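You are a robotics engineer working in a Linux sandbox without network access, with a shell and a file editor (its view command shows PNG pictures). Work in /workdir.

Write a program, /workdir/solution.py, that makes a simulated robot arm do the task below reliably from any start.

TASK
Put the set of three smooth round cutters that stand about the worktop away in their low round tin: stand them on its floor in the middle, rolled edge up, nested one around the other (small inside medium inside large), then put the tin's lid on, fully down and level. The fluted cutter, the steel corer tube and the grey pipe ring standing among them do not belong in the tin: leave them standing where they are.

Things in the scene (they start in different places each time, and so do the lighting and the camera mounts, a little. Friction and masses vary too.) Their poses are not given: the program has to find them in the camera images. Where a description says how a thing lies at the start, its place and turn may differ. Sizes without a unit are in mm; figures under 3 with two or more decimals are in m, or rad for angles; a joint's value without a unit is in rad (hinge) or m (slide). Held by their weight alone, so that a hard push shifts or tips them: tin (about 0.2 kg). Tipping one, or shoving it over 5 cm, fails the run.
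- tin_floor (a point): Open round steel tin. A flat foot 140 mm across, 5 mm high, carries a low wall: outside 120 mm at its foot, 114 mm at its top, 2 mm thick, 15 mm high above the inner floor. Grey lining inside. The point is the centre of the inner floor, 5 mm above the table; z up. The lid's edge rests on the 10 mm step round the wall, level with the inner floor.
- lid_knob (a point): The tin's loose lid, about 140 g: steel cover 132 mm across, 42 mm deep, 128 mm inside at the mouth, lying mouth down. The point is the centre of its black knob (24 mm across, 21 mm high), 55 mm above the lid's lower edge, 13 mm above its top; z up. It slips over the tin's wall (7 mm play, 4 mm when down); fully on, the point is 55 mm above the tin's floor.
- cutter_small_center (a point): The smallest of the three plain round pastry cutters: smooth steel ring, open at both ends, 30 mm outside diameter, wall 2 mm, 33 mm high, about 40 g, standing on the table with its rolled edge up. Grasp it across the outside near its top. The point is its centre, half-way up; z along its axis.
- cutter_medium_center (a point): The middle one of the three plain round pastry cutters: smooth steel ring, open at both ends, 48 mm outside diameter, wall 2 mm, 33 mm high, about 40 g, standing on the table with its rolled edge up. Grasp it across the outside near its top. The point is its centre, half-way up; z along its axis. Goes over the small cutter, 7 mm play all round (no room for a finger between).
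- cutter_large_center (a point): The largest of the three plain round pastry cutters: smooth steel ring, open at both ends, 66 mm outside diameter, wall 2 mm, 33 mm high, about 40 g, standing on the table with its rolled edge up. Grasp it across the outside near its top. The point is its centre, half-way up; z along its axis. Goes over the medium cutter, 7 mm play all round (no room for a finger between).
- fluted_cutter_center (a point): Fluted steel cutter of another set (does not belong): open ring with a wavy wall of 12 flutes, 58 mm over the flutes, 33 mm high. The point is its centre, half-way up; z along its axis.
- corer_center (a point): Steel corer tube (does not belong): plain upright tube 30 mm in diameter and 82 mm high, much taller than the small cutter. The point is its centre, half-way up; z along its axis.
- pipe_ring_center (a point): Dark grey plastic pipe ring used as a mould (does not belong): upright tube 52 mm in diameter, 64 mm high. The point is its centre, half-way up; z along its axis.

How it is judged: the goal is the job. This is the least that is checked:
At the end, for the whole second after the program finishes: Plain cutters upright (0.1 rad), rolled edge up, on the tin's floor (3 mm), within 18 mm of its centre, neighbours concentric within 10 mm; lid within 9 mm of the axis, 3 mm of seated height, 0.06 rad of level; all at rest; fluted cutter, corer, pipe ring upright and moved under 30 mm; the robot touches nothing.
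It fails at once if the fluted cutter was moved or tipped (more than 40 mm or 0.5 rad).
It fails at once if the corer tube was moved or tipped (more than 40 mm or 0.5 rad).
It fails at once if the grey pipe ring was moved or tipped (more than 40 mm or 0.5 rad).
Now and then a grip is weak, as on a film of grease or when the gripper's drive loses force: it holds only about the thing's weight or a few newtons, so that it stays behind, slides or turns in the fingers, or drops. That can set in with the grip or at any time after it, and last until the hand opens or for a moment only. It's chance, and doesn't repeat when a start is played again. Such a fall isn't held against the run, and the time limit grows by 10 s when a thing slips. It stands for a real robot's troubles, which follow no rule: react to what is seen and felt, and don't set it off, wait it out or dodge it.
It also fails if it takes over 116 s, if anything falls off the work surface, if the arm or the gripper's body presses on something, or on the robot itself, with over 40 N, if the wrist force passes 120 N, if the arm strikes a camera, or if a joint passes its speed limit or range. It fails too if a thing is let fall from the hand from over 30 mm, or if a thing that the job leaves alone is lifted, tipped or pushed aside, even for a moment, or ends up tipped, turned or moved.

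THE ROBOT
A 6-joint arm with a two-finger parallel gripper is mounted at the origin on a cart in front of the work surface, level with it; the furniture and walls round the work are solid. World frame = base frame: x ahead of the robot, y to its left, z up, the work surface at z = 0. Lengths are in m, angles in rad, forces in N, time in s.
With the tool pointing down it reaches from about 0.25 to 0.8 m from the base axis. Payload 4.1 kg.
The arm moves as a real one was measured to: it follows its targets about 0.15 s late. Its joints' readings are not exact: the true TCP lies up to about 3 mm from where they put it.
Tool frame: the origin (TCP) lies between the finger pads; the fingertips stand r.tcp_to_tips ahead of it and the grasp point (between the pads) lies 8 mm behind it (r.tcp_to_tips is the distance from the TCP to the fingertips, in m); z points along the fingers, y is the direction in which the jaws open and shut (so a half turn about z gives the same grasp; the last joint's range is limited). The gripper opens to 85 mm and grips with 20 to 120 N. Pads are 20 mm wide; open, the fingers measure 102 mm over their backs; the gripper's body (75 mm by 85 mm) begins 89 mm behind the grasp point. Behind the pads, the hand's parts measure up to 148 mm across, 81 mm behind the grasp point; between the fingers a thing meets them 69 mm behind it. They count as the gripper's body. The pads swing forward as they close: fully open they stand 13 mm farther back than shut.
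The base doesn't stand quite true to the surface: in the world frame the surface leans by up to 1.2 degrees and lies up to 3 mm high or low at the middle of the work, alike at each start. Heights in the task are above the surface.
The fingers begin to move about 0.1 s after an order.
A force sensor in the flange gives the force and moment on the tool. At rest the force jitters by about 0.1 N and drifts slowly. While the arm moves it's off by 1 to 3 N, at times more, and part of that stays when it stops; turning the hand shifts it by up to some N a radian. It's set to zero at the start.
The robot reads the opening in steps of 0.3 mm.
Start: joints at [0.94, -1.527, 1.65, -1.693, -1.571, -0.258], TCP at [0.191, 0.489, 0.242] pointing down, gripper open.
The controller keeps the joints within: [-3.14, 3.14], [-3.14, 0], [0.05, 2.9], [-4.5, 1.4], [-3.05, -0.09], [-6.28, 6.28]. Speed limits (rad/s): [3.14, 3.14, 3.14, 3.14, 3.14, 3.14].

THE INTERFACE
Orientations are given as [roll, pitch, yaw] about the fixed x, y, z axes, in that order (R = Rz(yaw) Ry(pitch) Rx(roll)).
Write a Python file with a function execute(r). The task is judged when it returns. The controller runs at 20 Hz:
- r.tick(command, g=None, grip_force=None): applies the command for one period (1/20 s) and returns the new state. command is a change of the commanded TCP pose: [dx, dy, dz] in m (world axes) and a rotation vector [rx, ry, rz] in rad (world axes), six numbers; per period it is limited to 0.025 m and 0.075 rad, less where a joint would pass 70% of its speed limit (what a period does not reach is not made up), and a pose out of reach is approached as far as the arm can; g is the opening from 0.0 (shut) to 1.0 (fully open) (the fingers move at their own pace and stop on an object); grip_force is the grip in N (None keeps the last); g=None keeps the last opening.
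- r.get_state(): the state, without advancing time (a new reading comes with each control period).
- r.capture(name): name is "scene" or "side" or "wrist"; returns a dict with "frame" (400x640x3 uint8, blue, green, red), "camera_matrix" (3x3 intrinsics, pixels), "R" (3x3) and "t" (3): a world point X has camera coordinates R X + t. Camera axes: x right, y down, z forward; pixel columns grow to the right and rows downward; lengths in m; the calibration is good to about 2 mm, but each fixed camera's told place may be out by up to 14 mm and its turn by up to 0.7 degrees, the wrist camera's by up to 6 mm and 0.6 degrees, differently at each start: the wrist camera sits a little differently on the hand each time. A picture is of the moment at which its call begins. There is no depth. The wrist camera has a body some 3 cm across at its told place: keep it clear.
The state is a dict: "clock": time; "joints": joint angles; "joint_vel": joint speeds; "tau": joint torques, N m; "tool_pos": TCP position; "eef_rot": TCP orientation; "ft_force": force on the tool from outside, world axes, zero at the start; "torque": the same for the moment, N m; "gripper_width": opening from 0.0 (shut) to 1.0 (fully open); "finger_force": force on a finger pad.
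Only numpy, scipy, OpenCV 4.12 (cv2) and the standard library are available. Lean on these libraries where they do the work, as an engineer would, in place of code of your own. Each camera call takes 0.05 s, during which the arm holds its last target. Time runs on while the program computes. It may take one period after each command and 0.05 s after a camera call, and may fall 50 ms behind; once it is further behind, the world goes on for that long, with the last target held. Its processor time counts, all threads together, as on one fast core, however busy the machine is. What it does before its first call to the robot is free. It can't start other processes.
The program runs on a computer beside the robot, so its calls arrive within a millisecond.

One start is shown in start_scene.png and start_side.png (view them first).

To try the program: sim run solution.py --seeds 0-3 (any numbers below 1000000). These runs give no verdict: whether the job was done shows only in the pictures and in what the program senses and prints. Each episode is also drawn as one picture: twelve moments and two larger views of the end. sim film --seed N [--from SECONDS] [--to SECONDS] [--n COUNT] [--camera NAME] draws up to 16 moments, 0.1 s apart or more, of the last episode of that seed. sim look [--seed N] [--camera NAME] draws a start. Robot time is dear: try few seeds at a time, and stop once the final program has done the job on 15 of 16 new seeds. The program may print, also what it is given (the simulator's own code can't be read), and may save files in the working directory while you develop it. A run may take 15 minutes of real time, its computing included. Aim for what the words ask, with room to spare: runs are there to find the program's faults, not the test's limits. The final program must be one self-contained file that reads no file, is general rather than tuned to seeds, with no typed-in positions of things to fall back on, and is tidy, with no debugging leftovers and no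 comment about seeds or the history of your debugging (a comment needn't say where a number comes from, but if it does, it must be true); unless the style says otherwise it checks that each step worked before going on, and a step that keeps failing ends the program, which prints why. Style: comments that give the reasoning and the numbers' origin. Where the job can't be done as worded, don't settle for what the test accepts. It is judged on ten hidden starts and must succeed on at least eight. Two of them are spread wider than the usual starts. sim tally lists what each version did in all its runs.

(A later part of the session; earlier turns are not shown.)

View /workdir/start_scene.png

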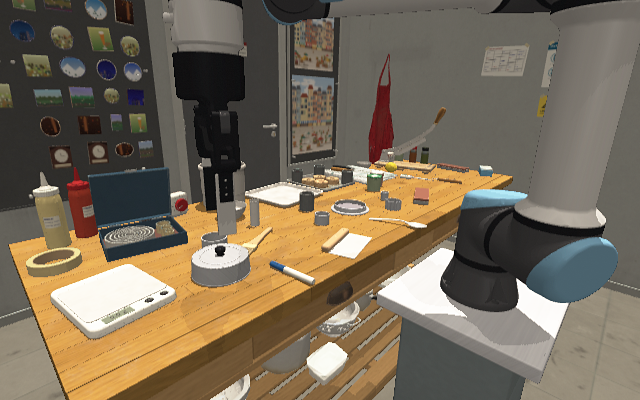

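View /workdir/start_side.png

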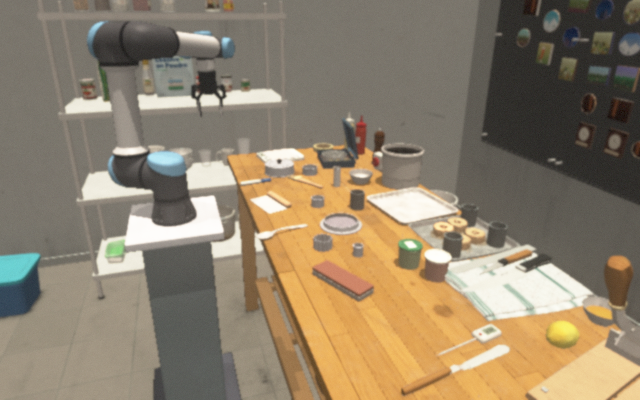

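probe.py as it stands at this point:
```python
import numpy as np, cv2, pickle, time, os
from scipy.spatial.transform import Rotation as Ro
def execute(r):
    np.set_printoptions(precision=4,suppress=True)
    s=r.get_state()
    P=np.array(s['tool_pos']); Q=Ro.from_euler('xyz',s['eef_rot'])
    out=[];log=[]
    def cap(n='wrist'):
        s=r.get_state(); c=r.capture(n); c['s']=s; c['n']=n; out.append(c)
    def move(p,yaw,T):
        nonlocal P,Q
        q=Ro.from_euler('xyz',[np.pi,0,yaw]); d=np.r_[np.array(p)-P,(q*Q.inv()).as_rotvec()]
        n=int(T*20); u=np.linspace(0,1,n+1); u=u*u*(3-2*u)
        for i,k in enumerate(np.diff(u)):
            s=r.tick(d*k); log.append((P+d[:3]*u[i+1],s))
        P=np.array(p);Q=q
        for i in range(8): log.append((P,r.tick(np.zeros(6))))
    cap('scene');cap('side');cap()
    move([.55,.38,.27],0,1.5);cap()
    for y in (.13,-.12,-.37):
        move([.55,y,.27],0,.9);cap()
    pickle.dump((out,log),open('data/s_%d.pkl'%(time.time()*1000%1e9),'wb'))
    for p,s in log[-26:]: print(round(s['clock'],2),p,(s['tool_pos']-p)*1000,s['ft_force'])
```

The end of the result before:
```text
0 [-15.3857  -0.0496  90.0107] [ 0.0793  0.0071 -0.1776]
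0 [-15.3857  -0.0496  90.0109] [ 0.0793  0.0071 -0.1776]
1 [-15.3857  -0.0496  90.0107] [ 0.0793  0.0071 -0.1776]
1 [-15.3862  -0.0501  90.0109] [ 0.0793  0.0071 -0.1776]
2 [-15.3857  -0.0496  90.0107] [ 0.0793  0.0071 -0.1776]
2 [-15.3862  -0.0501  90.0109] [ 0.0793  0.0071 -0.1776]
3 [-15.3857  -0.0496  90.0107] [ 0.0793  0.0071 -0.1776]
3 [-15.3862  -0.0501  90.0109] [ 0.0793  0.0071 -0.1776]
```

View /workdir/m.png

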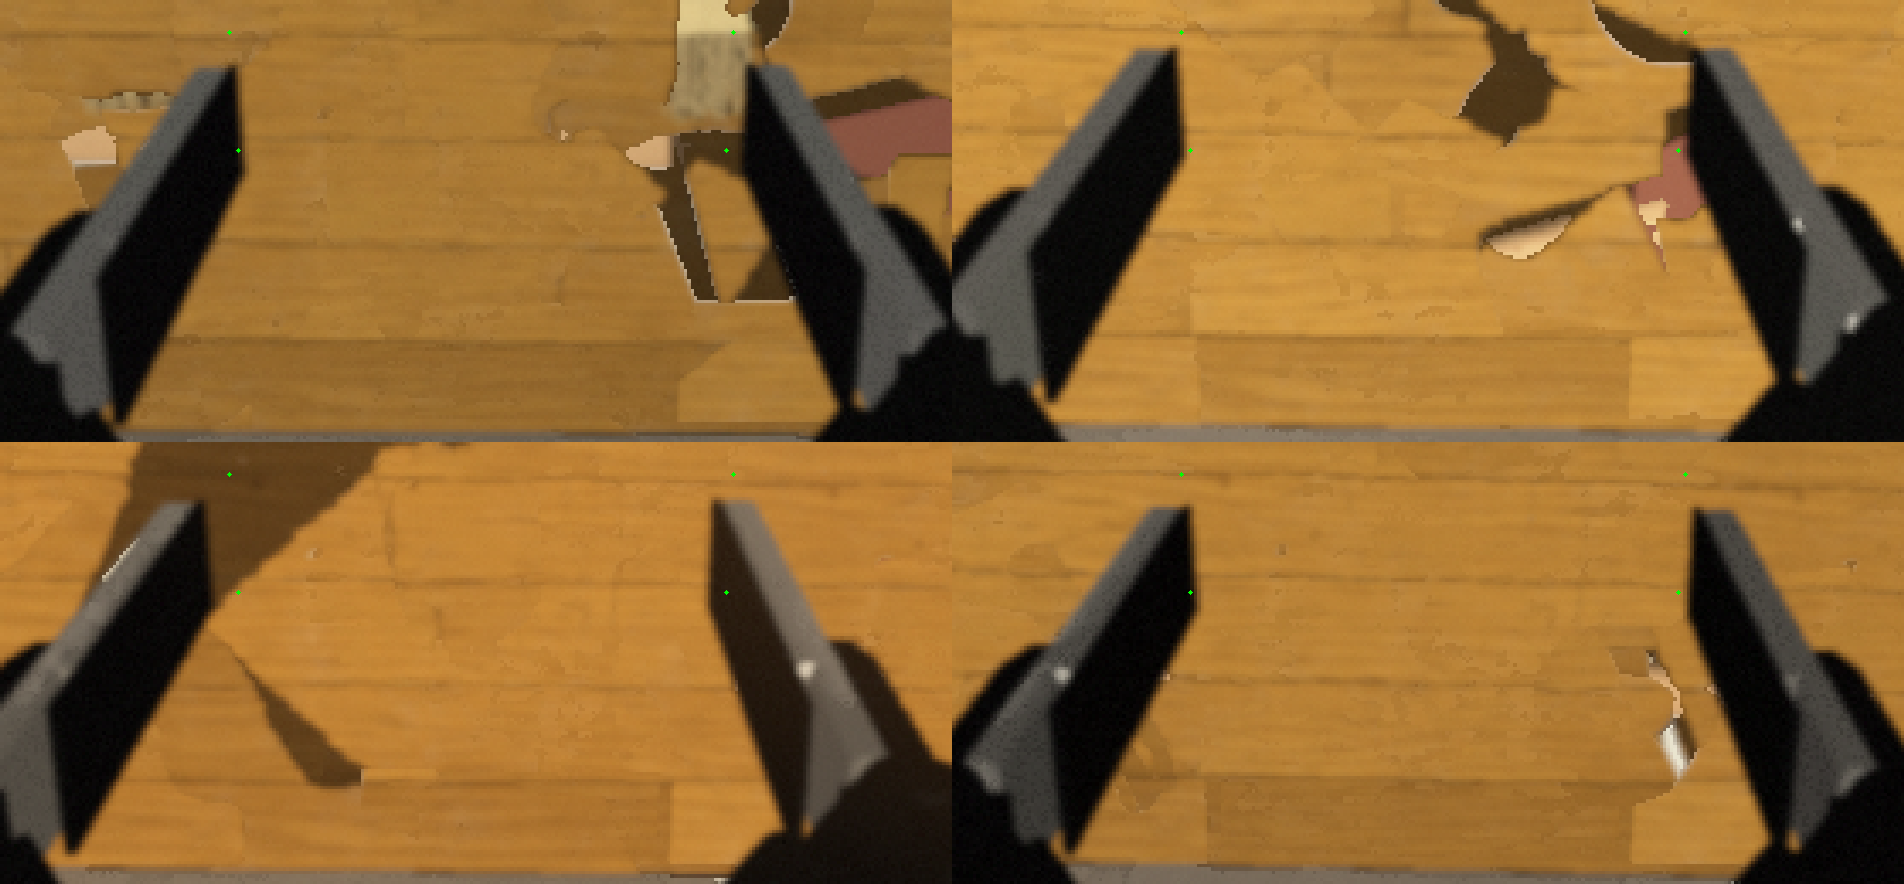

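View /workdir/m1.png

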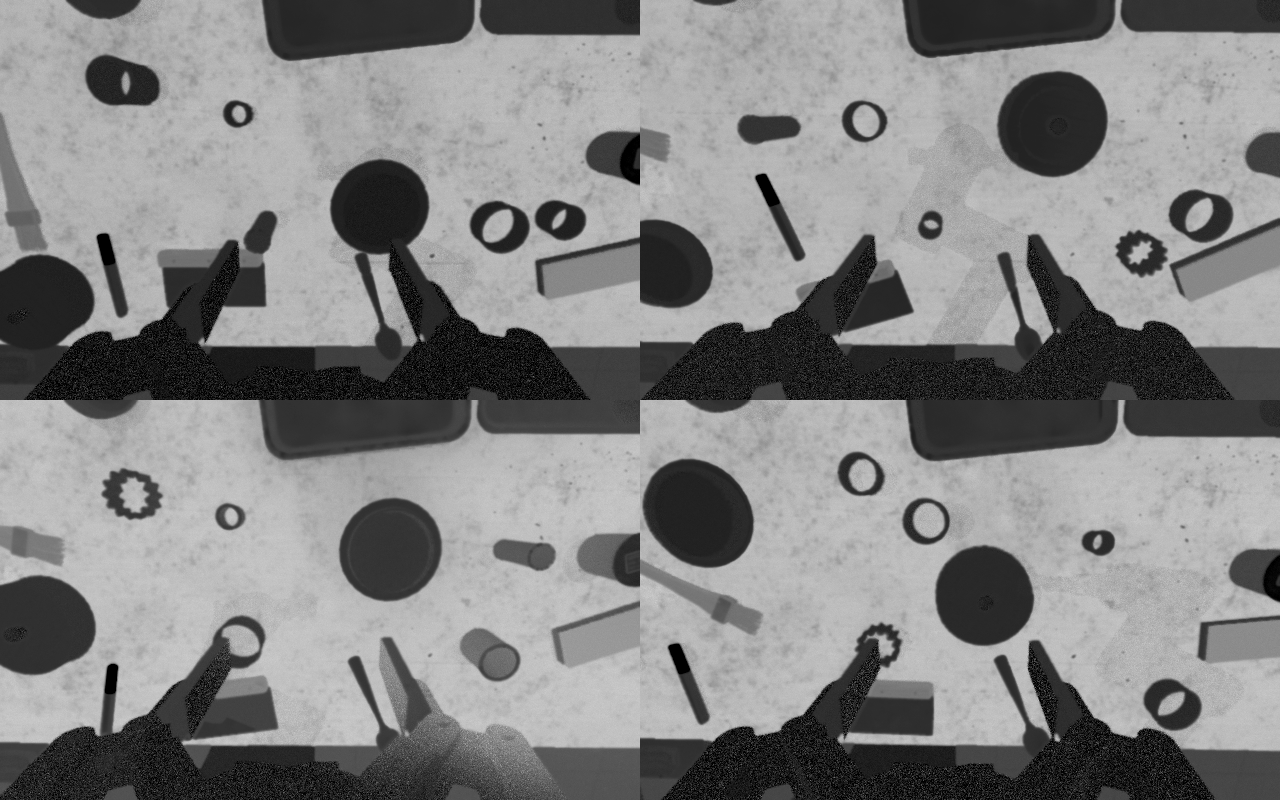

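```bash
cd /workdir; mkdir -p old; mv data/s_* old/; cat > probe.py <<'E'
import numpy as np, cv2, pickle, time, os
from scipy.spatial.transform import Rotation as Ro
def execute(r):
    s=r.get_state()
    P=np.array(s['tool_pos']); Q=Ro.from_euler('xyz',s['eef_rot'])
    out=[];log=[]
    def cap(n='wrist'):
        s=r.get_state(); c=r.capture(n); c['s']=s; c['n']=n; out.append(c)
    def move(p,yaw,roll):
        nonlocal P,Q
        q=Ro.from_euler('x',roll)*Ro.from_euler('xyz',[np.pi,0,yaw]); d=np.r_[np.array(p)-P,(q*Q.inv()).as_rotvec()]
        n=int(1.5*max(np.linalg.norm(d[:3])/.023,np.linalg.norm(d[3:])/.07))+1; u=np.linspace(0,1,n+1); u=u*u*(3-2*u)
        for i,k in enumerate(np.diff(u)):
            s=r.tick(d*k)
        P=np.array(p);Q=q
        for i in range(6): s=r.tick(np.zeros(6))
        print(s['clock'],(s['tool_pos']-P).round(4),s['joints'].round(2))
    for y,ro in ((.36,0),(.12,.2),(-.12,-.2),(-.36,0)):
        move([.54,y,.26],0,ro);cap()
    move([.50,-.36,.26],-1.5,0);cap()
    for y,ro in ((-.36,0),(-.12,.2),(.12,-.2)):
        move([.48,y,.26],-3.0,ro);cap()
    move([.48,.40,.26],-2,0);cap()
    pickle.dump((out,log),open('data/s_%d.pkl'%(time.time()*1000%1e9),'wb'))
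E
sim run probe.py --seeds 4-7 | head -32; python3 -c "
import cv2,numpy as np,pickle,glob
for k,f in enumerate(sorted(glob.glob('data/s_*'))):
  o,_=pickle.load(open(f,'rb')); im=[c['frame'] for c in o]
  cv2.imwrite(f'm{k}.png',np.vstack([np.hstack(im[i:i+3]) for i in (0,3,6)]))"
```

View /workdir/m0.png

```text
seed 4: ran (14.15 s)
  peaks (forces smoothed over 0.04 s; joint_speed as a share of its limit): {'wrist_N': 2.34, 'joint_speed': 0.42}
  printed:
    1.6 [-0.0003  0.0001 -0.0001] [ 0.38 -1.23  1.24 -1.59 -1.57  0.38]
    2.75 [0.0001 0.0004 0.    ] [-0.14 -1.49  1.57 -1.63 -1.37 -0.14]
    3.9 [ 0.      0.0005 -0.    ] [-0.36 -1.48  1.59 -1.75 -1.76 -0.37]
    5.05 [-0.      0.0004 -0.0001] [-0.8  -1.23  1.24 -1.59 -1.57 -0.8 ]
    7.05 [ 0. -0.  0.] [-0.84 -1.31  1.35 -1.61 -1.57  0.66]
    9.05 [0. 0. 0.] [-0.87 -1.35  1.4  -1.62 -1.57  2.13]
    10.2 [ 0.     -0.0005  0.0001] [-0.62 -1.56  1.62 -1.52 -1.41  2.37]
    11.35 [ 0.     -0.0004 -0.    ] [ 0.09 -1.56  1.65 -1.64 -1.77  3.09]
    12.8 [ 0.     -0.0003 -0.    ] [ 0.48 -1.29  1.32 -1.61 -1.57  2.48]
seed 5: ran (14.15 s)
  peaks (forces smoothed over 0.04 s; joint_speed as a share of its limit): {'wrist_N': 2.34, 'joint_speed': 0.42}
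  printed:
    1.6 [-0.0003  0.0001 -0.0001] [ 0.38 -1.23  1.24 -1.59 -1.57  0.38]
    2.75 [0.0001 0.0004 0.    ] [-0.14 -1.49  1.57 -1.63 -1.37 -0.14]
    3.9 [ 0.      0.0006 -0.    ] [-0.36 -1.48  1.59 -1.75 -1.76 -0.37]
    5.05 [-0.      0.0004 -0.0001] [-0.8  -1.23  1.24 -1.59 -1.57 -0.8 ]
    7.05 [ 0. -0.  0.] [-0.84 -1.31  1.35 -1.61 -1.57  0.66]
    9.05 [0. 0. 0.] [-0.87 -1.35  1.4  -1.62 -1.57  2.13]
    10.2 [ 0.     -0.0005  0.0001] [-0.62 -1.56  1.62 -1.52 -1.41  2.37]
    11.35 [ 0.     -0.0004 -0.    ] [ 0.09 -1.56  1.65 -1.64 -1.77  3.09]
    12.8 [ 0.     -0.0003 -0.    ] [ 0.48 -1.29  1.32 -1.61 -1.57  2.48]
seed 6: ran (14.15 s)
  peaks (forces smoothed over 0.04 s; joint_speed as a share of its limit): {'wrist_N': 2.34, 'joint_speed': 0.42}
  printed:
    1.6 [-0.0003  0.0001 -0.0001] [ 0.38 -1.23  1.24 -1.59 -1.57  0.38]
    2.75 [0.0001 0.0004 0.    ] [-0.14 -1.49  1.57 -1.63 -1.37 -0.14]
    3.9 [ 0.      0.0006 -0.    ] [-0.36 -1.48  1.59 -1.75 -1.76 -0.37]
    5.05 [-0.      0.0004 -0.0001] [-0.8  -1.23  1.24 -1.59 -1.57 -0.8 ]
    7.05 [ 0. -0.  0.] [-0.84 -1.31  1.35 -1.61 -1.57  0.66]
```

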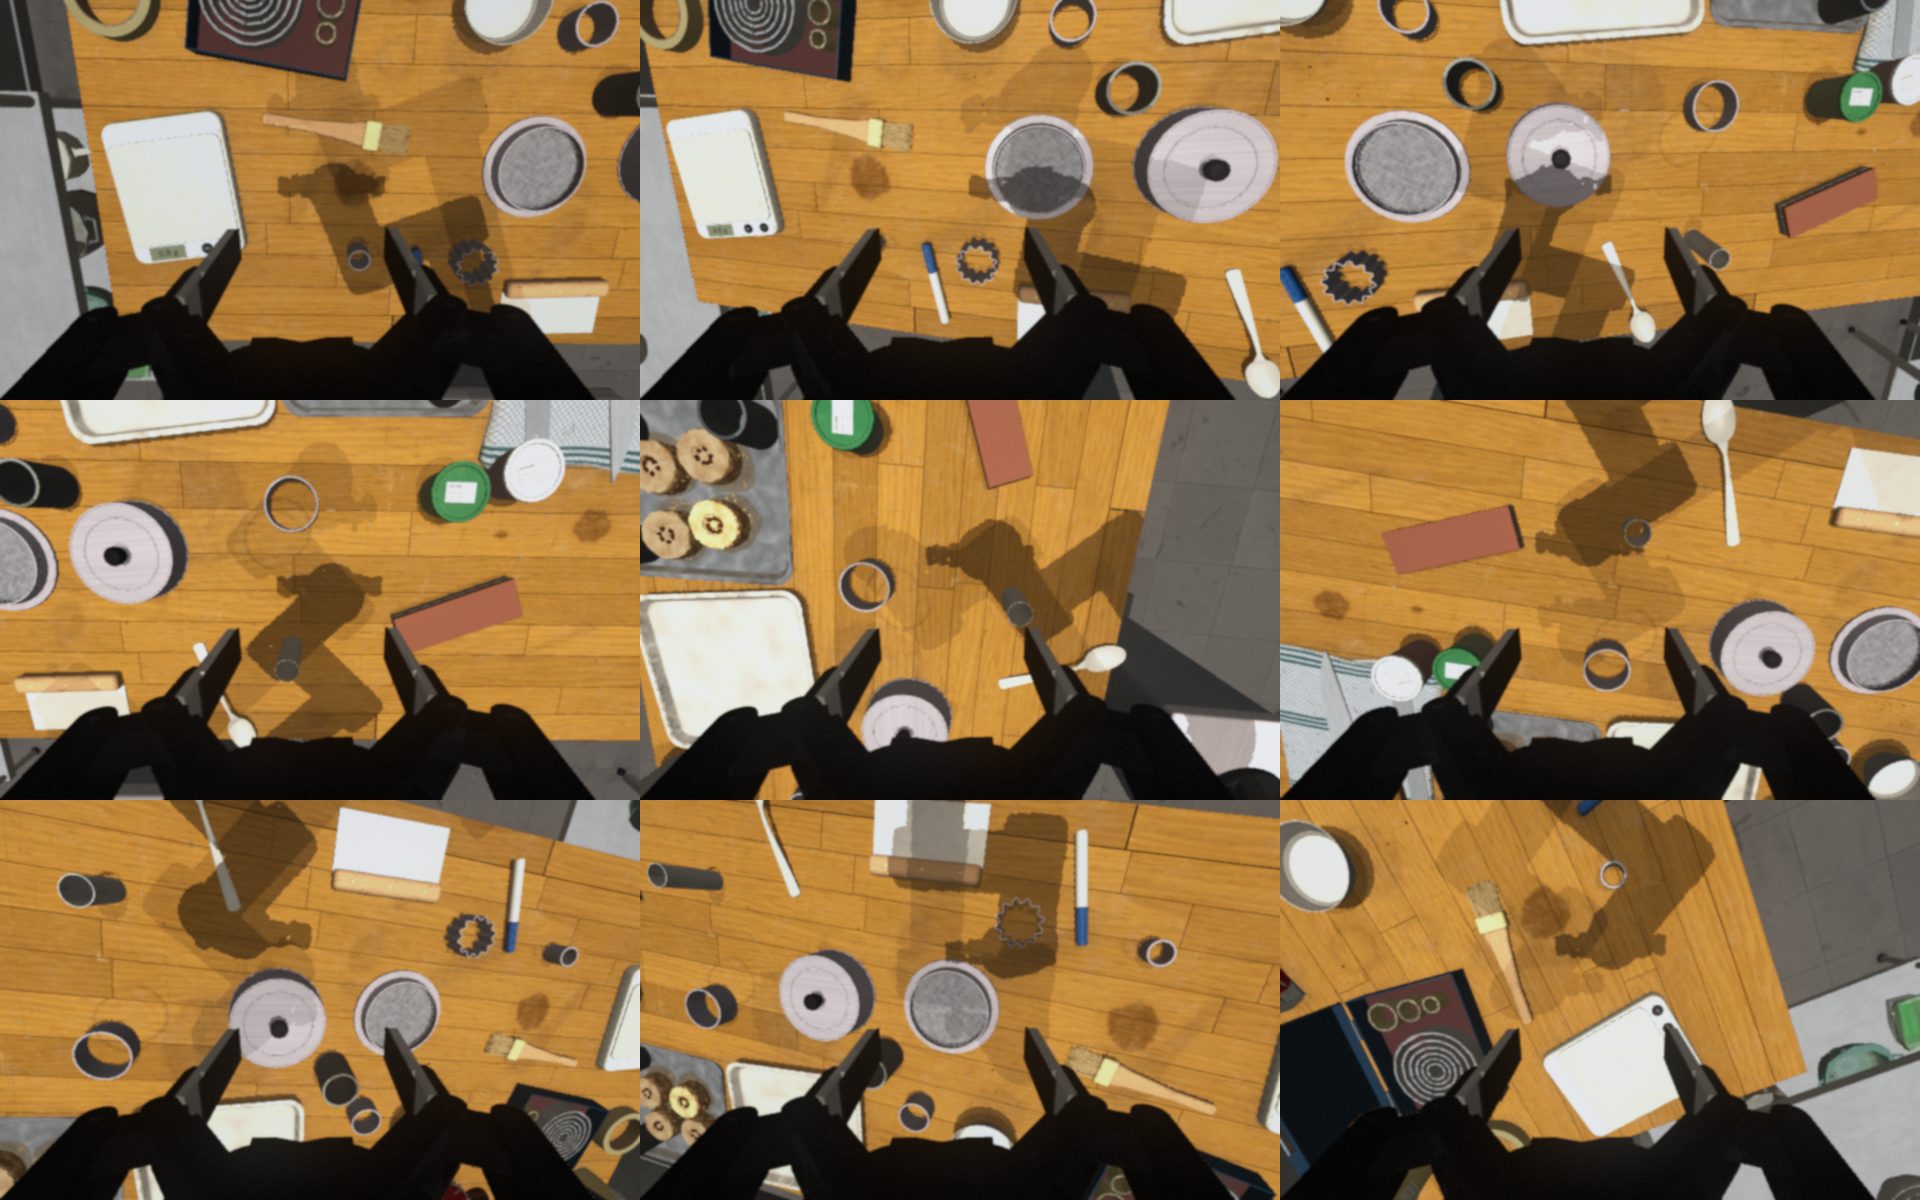

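```bash
cd /workdir; cat > p1.py <<'E'
"""Nest three plain pastry cutters in their tin and put the lid on.

Everything is measured with the wrist camera: in the fixed cameras a cutter is
only some 15 pixels wide, and their told places may be 14 mm out.

1. Survey the worktop, recognise the round things by their outlines, and solve
   for their places, the lean of the worktop and the camera's true mount.
2. For each cutter, smallest first, and then the lid: look closely, grip, carry
   low round the obstacles, see how it sits in the hand, lower it until the
   wrist feels it land, let go, and look whether it stands as it should.
3. A thing that stays behind, slides or drops is found again and retried.

Lengths are in m, angles in rad, forces in N, unless marked px.
"""
from collections import namedtuple

import cv2
import numpy as np
from scipy import ndimage
from scipy.optimize import least_squares, linear_sum_assignment
from scipy.spatial.transform import Rotation


class StepFailed(Exception):
    """A step did not work; it may be worth another try."""


class GiveUp(Exception):
    """The job cannot be finished; the message says why."""


# --------------------------------------------------------------------------
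# The things. Sizes are from the task's description.
# --------------------------------------------------------------------------
# Each is seen as an upright cylinder. For the tin that is its foot; the fluted
# cutter's radius is a little inside the tips of its flutes.
Shape = namedtuple("Shape", "radius height hollow")
SHAPES = {
    "small": Shape(0.015, 0.033, True),
    "medium": Shape(0.024, 0.033, True),
    "large": Shape(0.033, 0.033, True),
    "tin": Shape(0.070, 0.005, False),
    "lid": Shape(0.066, 0.042, False),
    "corer": Shape(0.015, 0.082, True),
    "pipe": Shape(0.026, 0.064, True),
    "fluted": Shape(0.028, 0.033, True),
}
CUTTERS = ("small", "medium", "large")
WALL = 0.002
TIN_FLOOR = 0.005       # above the worktop; the lid's edge rests at this level too
KNOB_HEIGHT = 0.055     # of its centre, above the lid's lower edge
KNOB_WIDTH = 0.024
UP = np.array([0.0, 0.0, 1.0])

# Where things are looked for: the arm's reach with the tool down (0.25 to
# 0.8 m), plus a little for the error of a first sighting.
REACH = (0.23, 0.83)


# --------------------------------------------------------------------------
# Pictures
# --------------------------------------------------------------------------
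def sample(image, uv):
    """Bilinear samples of an image at an (n, m, 2) array of pixel positions."""
    return cv2.remap(image, uv.astype(np.float32), None, cv2.INTER_LINEAR,
                     borderMode=cv2.BORDER_CONSTANT)


def circle(count):
    """Unit vectors evenly spread round the z axis."""
    angle = np.linspace(0, 2 * np.pi, count, endpoint=False)
    return np.c_[np.cos(angle), np.sin(angle), np.zeros(count)]


def beside_open_hand():
    """Mask of the wrist picture that the open hand leaves free.

    The hand's outline (px) is read off wrist pictures and widened by 14 px,
    about what the mount's 6 mm and 0.6 degrees come to at the fingertips.
    """
    left = np.array([(15, 400), (75, 332), (135, 328), (185, 280), (224, 235),
                     (238, 235), (240, 268), (203, 338), (225, 365), (240, 350)])
    right = np.c_[622 - left[::-1, 0], left[::-1, 1]]
    free = np.ones((400, 640), np.uint8)
    cv2.fillPoly(free, [np.vstack([left, right]).astype(np.int32)], 0)
    free = cv2.erode(free, cv2.getStructuringElement(cv2.MORPH_ELLIPSE, (29, 29)))
    return np.pad(free[3:-3, 3:-3], 3).astype(np.float32)


BESIDE_OPEN_HAND = beside_open_hand()


class View:
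    """A wrist picture and the pose it was taken from."""

    def __init__(self, shot, mount):
        self.K = np.asarray(shot["camera_matrix"], float)
        self.told_R = np.asarray(shot["R"], float)
        self.told_centre = -self.told_R.T @ np.asarray(shot["t"], float)
        blue, _, red = cv2.split(np.asarray(shot["frame"], np.float32))
        # Wood is about 0.55 in "warmth", lit or shaded, and steel about 0.
        # The 10 keeps the noise of black pixels down.
        self.warmth = cv2.GaussianBlur((red - blue) / (red + blue + 10), (0, 0), 0.7)
        # Wood reflects little blue, so bright steel stands out best there.
        # The logarithm gives an edge the same contrast in light and shade.
        self.light = np.log(cv2.GaussianBlur(blue, (0, 0), 0.6) + 10)
        self.free = BESIDE_OPEN_HAND
        self.remount(mount)

    def remount(self, mount):
        """Correct the told pose by a shift and a turn in the camera's axes."""
        self.centre = self.told_centre + self.told_R.T @ mount[:3]
        self.R = cv2.Rodrigues(mount[3:])[0] @ self.told_R

    def project(self, points):
        h = (points - self.centre) @ (self.K @ self.R).T
        return h[..., :2] / np.maximum(h[..., 2:], 1e-3)

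    def backproject(self, uv, z):
        """Where the rays of (n, 2) pixels meet the level plane at height z."""
        rays = np.c_[uv, np.ones(len(uv))] @ np.linalg.inv(self.K).T @ self.R
        return self.centre + rays * (z - self.centre[2]) / rays[:, 2:]

    def sees(self, uv):
        return sample(self.free, uv[None])[0] > 0.99

    def project_edge(self, points, outward):
        """Pixels and outward unit normals of points on level circles."""
        uv = self.project(points)
        along = self.project(points + 1e-4 * outward[:, [1, 0, 2]] * [-1, 1, 0]) - uv
        normal = along[:, ::-1] * [-1, 1]
        return uv, normal / np.linalg.norm(normal, axis=1, keepdims=True)


def peaks(response, offsets):
    """Sub-sample place and height of the maximum in each row."""
    rows = np.arange(len(response))
    i = response[:, 1:-1].argmax(axis=1) + 1
    a, b, c = (response[rows, i + k] for k in (-1, 0, 1))
    vertex = np.clip(0.5 * (c - a) / np.maximum(2 * b - a - c, 1e-6), -1, 1)
    return offsets[i] + vertex * (offsets[1] - offsets[0]), b * ((b >= a) & (b >= c))


def best_shift(view, points, normal, miss, weight, z_error, z_sigma):
    """Gauss-Newton step that moves model points onto the edges found `miss` px
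    along their normals, while a prior pulls the height back by `z_error`."""
    uv = view.project(points)
    moved = view.project(points + 1e-4 * np.eye(3)[:, None])
    jacobian = (((moved - uv) * normal).sum(axis=2) / 1e-4).T
    # The edge errors of one outline go together, so all of them count as one
    # measurement, good to 0.15 px.
    w = np.sqrt(weight / weight.sum()) / 0.15
    return np.linalg.lstsq(np.vstack([jacobian * w[:, None], UP / z_sigma]),
                           np.r_[miss * w, -z_error / z_sigma], rcond=None)[0]


# --------------------------------------------------------------------------
# Outlines of grey cylinders against the wood
# --------------------------------------------------------------------------
RING = circle(72)


def outline(shape, base, eye):
    """Points where a cylinder borders on the worktop as seen from `eye`, and
    for each the level direction in which the worktop lies."""
    # Seen from the eye, the top circle covers on the worktop a circle that is
    # larger by `grow` and lies off by `lean` along each direction.
    grow = shape.height / (eye[2] - base[2] - shape.height)
    lean = RING @ (base - eye) * grow
    top_is_outer = lean + shape.radius * grow > 0
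    points = [shape.radius * RING + np.outer(top_is_outer * shape.height, UP)]
    towards_wood = [RING]
    if shape.hollow:
        # The wood shows through where the two openings overlap.
        bore = shape.radius - WALL
        shift = (base - eye) * grow * [1, 1, 0]
        low = np.linalg.norm(bore * RING - shift, axis=1) < bore * (1 + grow)
        high = np.linalg.norm(bore * (1 + grow) * RING + shift, axis=1) < bore
        points += [bore * RING[low], bore * RING[high] + shape.height * UP]
        towards_wood += [-RING[low], -RING[high]]
    return base + np.vstack(points), np.vstack(towards_wood)


def fit_outline(view, shape, guess, z_sigma):
    """Fit a standing cylinder to the picture. Returns the centre of its base and
    the share of its outline that lies on an edge (0 if it is mostly hidden)."""
    base = np.array(guess, float)
    for span in (5, 3, 2.5, 2.5):       # px searched to each side
        points, towards_wood = outline(shape, base, view.centre)
        uv, normal = view.project_edge(points, towards_wood)
        offsets = np.arange(-span - 1, span + 1.1, 0.5)
        profile = sample(view.warmth, uv[:, None] + offsets[:, None] * normal[:, None])
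        miss, rise = peaks(profile[:, 4:] - profile[:, :-4], offsets[2:-2])
        seen = view.sees(uv)
        found = seen & (rise > 0.07)    # more than the grain of the wood gives
        if seen.mean() < 0.5 or found.mean() < 0.3:
            return base, 0.0
        base += best_shift(view, points, normal, miss, found / (1 + (3 * miss / span) ** 2),
                           base[2] - guess[2], z_sigma)
    match = found * np.exp(-0.5 * (miss / 0.8) ** 2)
    return base, match.sum() / max(seen.sum(), 0.8 * len(seen))


def edge_points(view):
    """Edges between wood and other things, laid onto the plane z = 0, with the
    unit normals that point to the wood."""
    gx, gy = (cv2.Sobel(view.warmth, cv2.CV_32F, *order) * 1000 for order in ((1, 0), (0, 1)))
    edges = cv2.Canny(gx.astype(np.int16), gy.astype(np.int16), 250, 450, L2gradient=True)
    v, u = np.nonzero(edges * view.free)
    uv = np.c_[u, v].astype(float)
    points = view.backproject(uv, 0.0)
    along = view.backproject(uv + 1e-4 * np.c_[-gy[v, u], gx[v, u]], 0.0) - points
    normal = along[:, 1::-1] * [-1, 1]
    return points[:, :2], normal / np.linalg.norm(normal, axis=1, keepdims=True)


# A grid over everything within reach in front of the robot.
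CELL = 0.004
GRID_ORIGIN = np.array([0.1, -0.85])
GRID_SIZE = (210, 425)
GRID_XY = GRID_ORIGIN + CELL * np.indices(GRID_SIZE).transpose(1, 2, 0)
IN_REACH = np.digitize(np.linalg.norm(GRID_XY, axis=2), REACH) == 1


def cells(xy):
    """Grid indices of (..., 2) positions."""
    ij = np.rint((xy - GRID_ORIGIN) / CELL).astype(int)
    return tuple(np.clip(ij[..., k], 0, GRID_SIZE[k] - 1) for k in (0, 1))


def vote(view, edges, shape, count=3):
    """Hough transform: the likeliest places of a cylinder, given that each edge
    point may lie on the outline of its top or of its bottom."""
    points, normal = edges
    eye = view.centre
    on_top = ((points - eye[:2]) * normal).sum(axis=1, keepdims=True) > 0
    axis = points + on_top * (eye[:2] - points) * shape.height / eye[2] - shape.radius * normal
    votes = np.zeros(GRID_SIZE, np.float32)
    np.add.at(votes, cells(axis), 1)
    votes = cv2.GaussianBlur(votes * IN_REACH, (0, 0), 1.0)
    # About a dozen edge points have to agree.
    i, j = np.nonzero((votes >= cv2.dilate(votes, np.ones((7, 7)))) & (votes > 1.5))
    best = np.argsort(-votes[i, j])[:count]
    return GRID_XY[i[best], j[best]]


def has_knob(view, base):
    """Whether there is a black spot where a lid at `base` has its knob. From
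    straight above, the outlines of the lid and the tin are nearly alike."""
    knob = view.project(base + KNOB_HEIGHT * UP + 0.005 * RING)
    cover = view.project(base + SHAPES["lid"].height * UP + 0.035 * RING)
    dark, bright = np.median(sample(view.light, np.array([knob, cover])), axis=1)
    return bright - dark > np.log(2)


Sighting = namedtuple("Sighting", "name view base score")


def sightings(view, names):
    """All places in one picture where one of the named things fits fairly."""
    edges = edge_points(view)
    found = []
    for name in names:
        for xy in vote(view, edges, SHAPES[name]):
            # The lean and the offset of the worktop leave some 8 mm in height.
            base, score = fit_outline(view, SHAPES[name], np.r_[xy, 0.0], 0.008)
            if score < 0.35 or abs(base[2]) > 0.025:
                continue
            if SHAPES[name].hollow or has_knob(view, base) == (name == "lid"):
                found.append(Sighting(name, view, base, score))
    return found


def identify(views):
    """Decide which thing stands where. Returns the sightings of each name.

    Sightings are grouped by place and each name is given one place, so that a
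    look-alike is claimed by its own shape and cannot pass for a cutter.
    """
    places = []
    everything = [s for view in views for s in sightings(view, SHAPES)]
    for s in sorted(everything, key=lambda s: -s.score):
        # Before calibration, opposite views disagree by up to some 25 mm.
        place = next((p for p in places if np.linalg.norm((p[0].base - s.base)[:2]) < 0.03), None)
        if place is None:
            places.append([s])
        elif not any(o.name == s.name and o.view is s.view for o in place):
            place.append(s)
    # The fourth power lets one close fit outweigh many loose ones.
    names = list(SHAPES)
    merit = np.array([[sum(s.score ** 4 for s in place if s.name == name) for place in places]
                      for name in names])
    return {names[i]: [s for s in places[j] if s.name == names[i]]
            for i, j in zip(*linear_sum_assignment(merit, maximize=True)) if merit[i, j] > 0}
E
cat > t2.py <<'E'
from p1 import *
import pickle,glob,time
np.set_printoptions(precision=4,suppress=True,linewidth=200)
for k,f in enumerate(sorted(glob.glob('data/s_*'))+sorted(glob.glob('old/s_*'))):
  o,_=pickle.load(open(f,'rb'))
  t=time.process_time()
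  V=[View(c,np.zeros(6)) for c in o if c['n']=='wrist']
  I=identify(V); print(f,time.process_time()-t)
  al=[s for v in V for s in sightings(v,SHAPES)]
  for n,ss in I.items():
    oth=sorted([(round(float(s.score),2),s.base[:2].round(2).tolist()) for s in al if s.name==n and np.linalg.norm((s.base-ss[0].base)[:2])>.03])[::-1][:3]
    print('  ',n,ss[0].base[:2],np.array([s.score for s in ss]).round(2),[int(s.base[2]*1000) for s in ss],oth)
E
python3 t2.py
```

```text
data/s_188265783.pkl 0.22494122299999986
   small [0.4129 0.3041] [0.95 0.9  0.87 0.81] [-4, -4, -3, 3] [(0.55, [0.42, -0.36]), (0.53, [0.42, -0.33]), (0.37, [0.42, -0.32])]
   medium [0.7105 0.0351] [0.93 0.88 0.8  0.78 0.71] [-13, -8, -10, -12, -10] [(0.4, [0.63, -0.01]), (0.37, [0.74, -0.34])]
   large [ 0.6182 -0.3343] [0.93 0.89 0.87 0.86 0.85 0.74] [-9, -11, -9, -13, -10, -3] []
   tin [0.5394 0.0674] [0.98 0.97 0.96 0.91 0.9  0.6 ] [-5, -5, -6, -6, -8, -1] [(0.62, [0.57, -0.15]), (0.56, [0.55, -0.09]), (0.49, [0.58, -0.09])]
   lid [ 0.5571 -0.122 ] [0.85 0.83 0.8  0.79 0.76 0.72] [-11, -14, -19, -15, -14, -15] []
   corer [ 0.4166 -0.3192] [0.88 0.86 0.8  0.77 0.76] [-18, -8, -11, -6, -4] [(0.49, [0.42, 0.29]), (0.47, [0.59, -0.33]), (0.44, [0.62, -0.3])]
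   pipe [ 0.6412 -0.0231] [0.77 0.75 0.67 0.65] [-12, -10, -12, -14] [(0.75, [0.63, -0.49]), (0.44, [0.71, 0.03]), (0.39, [0.7, 0.04])]
data/s_188266027.pkl 0.20674485799999998
   small [0.4755 0.0847] [0.88 0.88 0.83 0.78] [1, 0, 2, 0] [(0.58, [0.61, -0.39]), (0.55, [0.61, -0.38]), (0.42, [0.61, -0.38])]
   medium [0.7152 0.0112] [0.89 0.87 0.81 0.8  0.77] [0, -3, -7, -7, -4] []
   large [ 0.4697 -0.3446] [0.92 0.9  0.9  0.87 0.83 0.77] [2, 0, 0, 0, 0, 2] []
   tin [ 0.554  -0.1704] [0.98 0.95 0.95 0.9  0.86 0.74] [2, 2, 0, 4, 1, -3] [(0.6, [0.5, 0.33]), (0.58, [0.5, 0.36]), (0.52, [0.47, 0.31])]
   lid [0.4838 0.3102] [0.87 0.86 0.81 0.78 0.73] [2, -7, 0, -3, -2] [(0.39, [0.55, -0.17])]
   corer [ 0.6055 -0.3811] [0.86 0.86 0.85 0.81 0.72] [-2, -3, -1, -4, 9] [(0.5, [0.49, 0.07]), (0.49, [0.48, 0.11]), (0.48, [0.47, 0.09])]
   pipe [0.3276 0.4104] [0.94 0.59] [0, -1] [(0.71, [0.61, -0.5]), (0.45, [0.72, 0.02]), (0.36, [0.69, 0.02])]
data/s_188266496.pkl 0.21433608300000007
   small [ 0.5981 -0.2091] [0.88 0.88 0.87] [-6, -6, -9] [(0.55, [0.47, 0.38]), (0.54, [0.47, 0.39]), (0.53, [0.46, 0.4])]
   medium [0.5095 0.0856] [0.92 0.91 0.89 0.89 0.87 0.6 ] [-3, -4, -3, -5, -5, -12] [(0.7, [0.59, -0.4]), (0.5, [0.6, -0.41]), (0.39, [0.59, -0.41])]
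   large [0.5923 0.0323] [0.92 0.9  0.88 0.87 0.83 0.55] [-4, -6, -7, -6, 0, -9] []
   tin [0.5865 0.1921] [0.97 0.97 0.88 0.76] [-4, -4, -7, 0] [(0.6, [0.51, -0.33]), (0.55, [0.51, -0.3]), (0.54, [0.5, -0.3])]
   lid [ 0.5112 -0.2881] [0.89 0.82 0.82 0.81 0.8  0.74] [-11, -14, -11, -16, -15, -14] [(0.43, [0.58, 0.19]), (0.4, [0.58, 0.19])]
   corer [0.4643 0.3761] [0.9  0.86 0.83 0.81] [-16, 5, -11, -5] [(0.56, [0.59, -0.41]), (0.49, [0.61, -0.4]), (0.49, [0.6, -0.22])]
   pipe [ 0.6116 -0.4243] [0.91 0.83 0.77 0.71 0.66] [-14, -18, -15, -10, -10] [(0.76, [0.58, -0.56]), (0.53, [0.56, -0.57]), (0.48, [0.58, -0.57])]
   fluted [ 0.4114 -0.3781] [0.47] [-10] [(0.49, [0.62, -0.42]), (0.42, [0.61, -0.43]), (0.4, [0.6, 0.03])]
data/s_188268595.pkl 0.21908929799999965
   small [0.4018 0.4025] [0.93 0.93 0.91 0.89 0.87] [0, 0, 0, 0, 3] [(0.56, [0.55, -0.38]), (0.51, [0.54, -0.39]), (0.42, [0.56, -0.39])]
   medium [ 0.3941 -0.3578] [0.9  0.87 0.86 0.81 0.8  0.6 ] [-1, -2, -4, -4, 4, 0] [(0.46, [0.49, 0.03]), (0.44, [0.49, 0.03]), (0.43, [0.5, 0.01])]
   large [ 0.5718 -0.0725] [0.92 0.91 0.89 0.88 0.85 0.83] [-2, -2, -3, -1, -3, 0] []
   tin [0.6012 0.0872] [0.98 0.95 0.94 0.89 0.73 0.65] [-1, -1, -4, -3, -1, -1] [(0.6, [0.55, -0.24]), (0.56, [0.53, -0.19]), (0.52, [0.55, -0.18])]
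   lid [ 0.5409 -0.2115] [0.88 0.82 0.81 0.75 0.7  0.68] [-8, -7, -10, -10, -10, -8] []
   corer [ 0.5568 -0.3741] [0.88 0.86 0.81 0.73 0.65] [-3, -4, -6, -4, -12] [(0.51, [0.42, 0.39]), (0.47, [0.49, 0.04]), (0.46, [0.41, 0.37])]
   pipe [0.4815 0.0199] [0.94 0.89 0.87 0.84 0.79 0.69 0.66] [-3, -6, -5, -3, -5, -5, -6] [(0.74, [0.6, -0.5]), (0.41, [0.4, -0.35])]
   fluted [0.5036 0.0401] [0.45] [-3] [(0.44, [0.5, 0.01]), (0.39, [0.47, 0.02]), (0.38, [0.47, 0.0])]
old/s_188125299.pkl 0.10746336299999992
   small [ 0.6238 -0.0163] [0.93 0.87 0.84 0.63] [0, 0, -1, -5] [(0.65, [0.46, -0.05]), (0.58, [0.47, -0.04]), (0.54, [0.46, -0.02])]
   medium [ 0.4748 -0.459 ] [0.87 0.66] [-3, 0] [(0.41, [0.65, 0.12]), (0.41, [0.65, 0.1]), (0.38, [0.65, 0.11])]
   large [ 0.4647 -0.3739] [0.88 0.85] [-2, -4] [(0.38, [0.57, -0.53])]
   tin [ 0.4879 -0.2065] [0.96 0.93 0.82] [0, 3, -2] [(0.39, [0.36, 0.25])]
   lid [0.3464 0.276 ] [0.58 0.54] [-1, 9] []
   corer [ 0.4724 -0.0379] [0.89 0.72 0.72] [-3, -1, -5] [(0.59, [0.61, -0.02]), (0.48, [0.62, -0.05]), (0.46, [0.62, -0.01])]
   pipe [0.6564 0.1152] [0.84 0.83 0.59] [-4, -6, 4] [(0.4, [0.47, -0.47]), (0.39, [0.47, -0.46])]
   fluted [0.4289 0.3958] [0.52 0.41] [3, 0] [(0.47, [0.65, 0.11]), (0.43, [0.66, 0.14]), (0.41, [0.57, -0.52])]
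old/s_188126243.pkl 0.11142466700000009
   small [ 0.4693 -0.081 ] [0.93 0.92 0.87] [2, 1, 1] [(0.43, [0.6, 0.1]), (0.4, [0.59, 0.1]), (0.36, [0.6, 0.5])]
   medium [ 0.6155 -0.0002] [0.92 0.92 0.9  0.9 ] [1, 0, -2, 0] [(0.46, [0.52, 0.37]), (0.35, [0.5, 0.37])]
   large [ 0.4813 -0.4575] [0.89 0.8 ] [-3, 0] []
   tin [0.3936 0.304 ] [0.85 0.76 0.69] [3, 7, 10] [(0.51, [0.61, -0.23])]
   lid [ 0.6097 -0.2383] [0.78 0.75 0.59] [-10, -10, -9] []
   corer [0.5939 0.1042] [0.85 0.83 0.79] [0, 7, -4] [(0.51, [0.49, -0.09]), (0.51, [0.49, -0.11]), (0.49, [0.48, -0.06])]
   pipe [0.5158 0.3736] [0.91 0.88 0.76] [0, -2, -3] []
old/s_188127426.pkl 0.11135151499999996
   small [ 0.6203 -0.0016] [0.93 0.91 0.88 0.77] [-7, -4, -2, -4] [(0.48, [0.57, -0.37]), (0.37, [0.6, 0.5]), (0.37, [0.57, -0.37])]
   medium [0.5329 0.4042] [0.91 0.89 0.88] [1, 0, 0] [(0.43, [0.44, -0.36])]
   large [ 0.4348 -0.0099] [0.94 0.88] [0, 2] []
   tin [ 0.5689 -0.218 ] [0.97 0.96 0.83] [-4, -2, -5] [(0.58, [0.48, 0.23])]
   lid [0.462  0.2516] [0.8  0.73 0.7  0.66] [-4, -2, -6, 0] []
   corer [ 0.5722 -0.3765] [0.81 0.62] [-5, -5] [(0.49, [0.45, -0.34]), (0.47, [0.62, -0.04]), (0.45, [0.62, -0.0])]
   pipe [ 0.4318 -0.3545] [0.87 0.78] [-9, -6] [(0.58, [0.57, -0.5]), (0.51, [0.54, 0.38])]
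   fluted [ 0.5651 -0.5065] [0.4] [-4] [(0.48, [0.42, -0.35]), (0.42, [0.41, -0.38])]
old/s_188127530.pkl 0.11540986400000008
   small [ 0.589  -0.3024] [0.85 0.85] [-5, -4] [(0.4, [0.4, 0.4]), (0.4, [0.39, 0.41]), (0.37, [0.6, 0.49])]
   medium [0.6666 0.0016] [0.84 0.83 0.82 0.77] [-5, -6, -6, -3] [(0.44, [0.61, -0.07]), (0.44, [0.61, -0.08])]
   large [ 0.3405 -0.441 ] [0.91 0.9 ] [-1, -1] []
   tin [0.6113 0.2254] [0.98 0.97 0.81] [-1, -1, -4] [(0.57, [0.51, -0.13]), (0.53, [0.49, -0.18])]
   lid [ 0.5099 -0.1541] [0.82 0.8  0.77] [-10, -10, -8] []
   corer [0.3974 0.3977] [0.93 0.93 0.82] [5, -1, 0] [(0.45, [0.61, -0.1]), (0.45, [0.58, -0.31]), (0.44, [0.6, -0.06])]
   pipe [ 0.605  -0.0856] [0.82 0.81 0.79] [-9, -11, -7] []
   fluted [ 0.4235 -0.0095] [0.51] [-1] [(0.45, [0.61, -0.08]), (0.43, [0.6, -0.1]), (0.38, [0.62, -0.06])]
```

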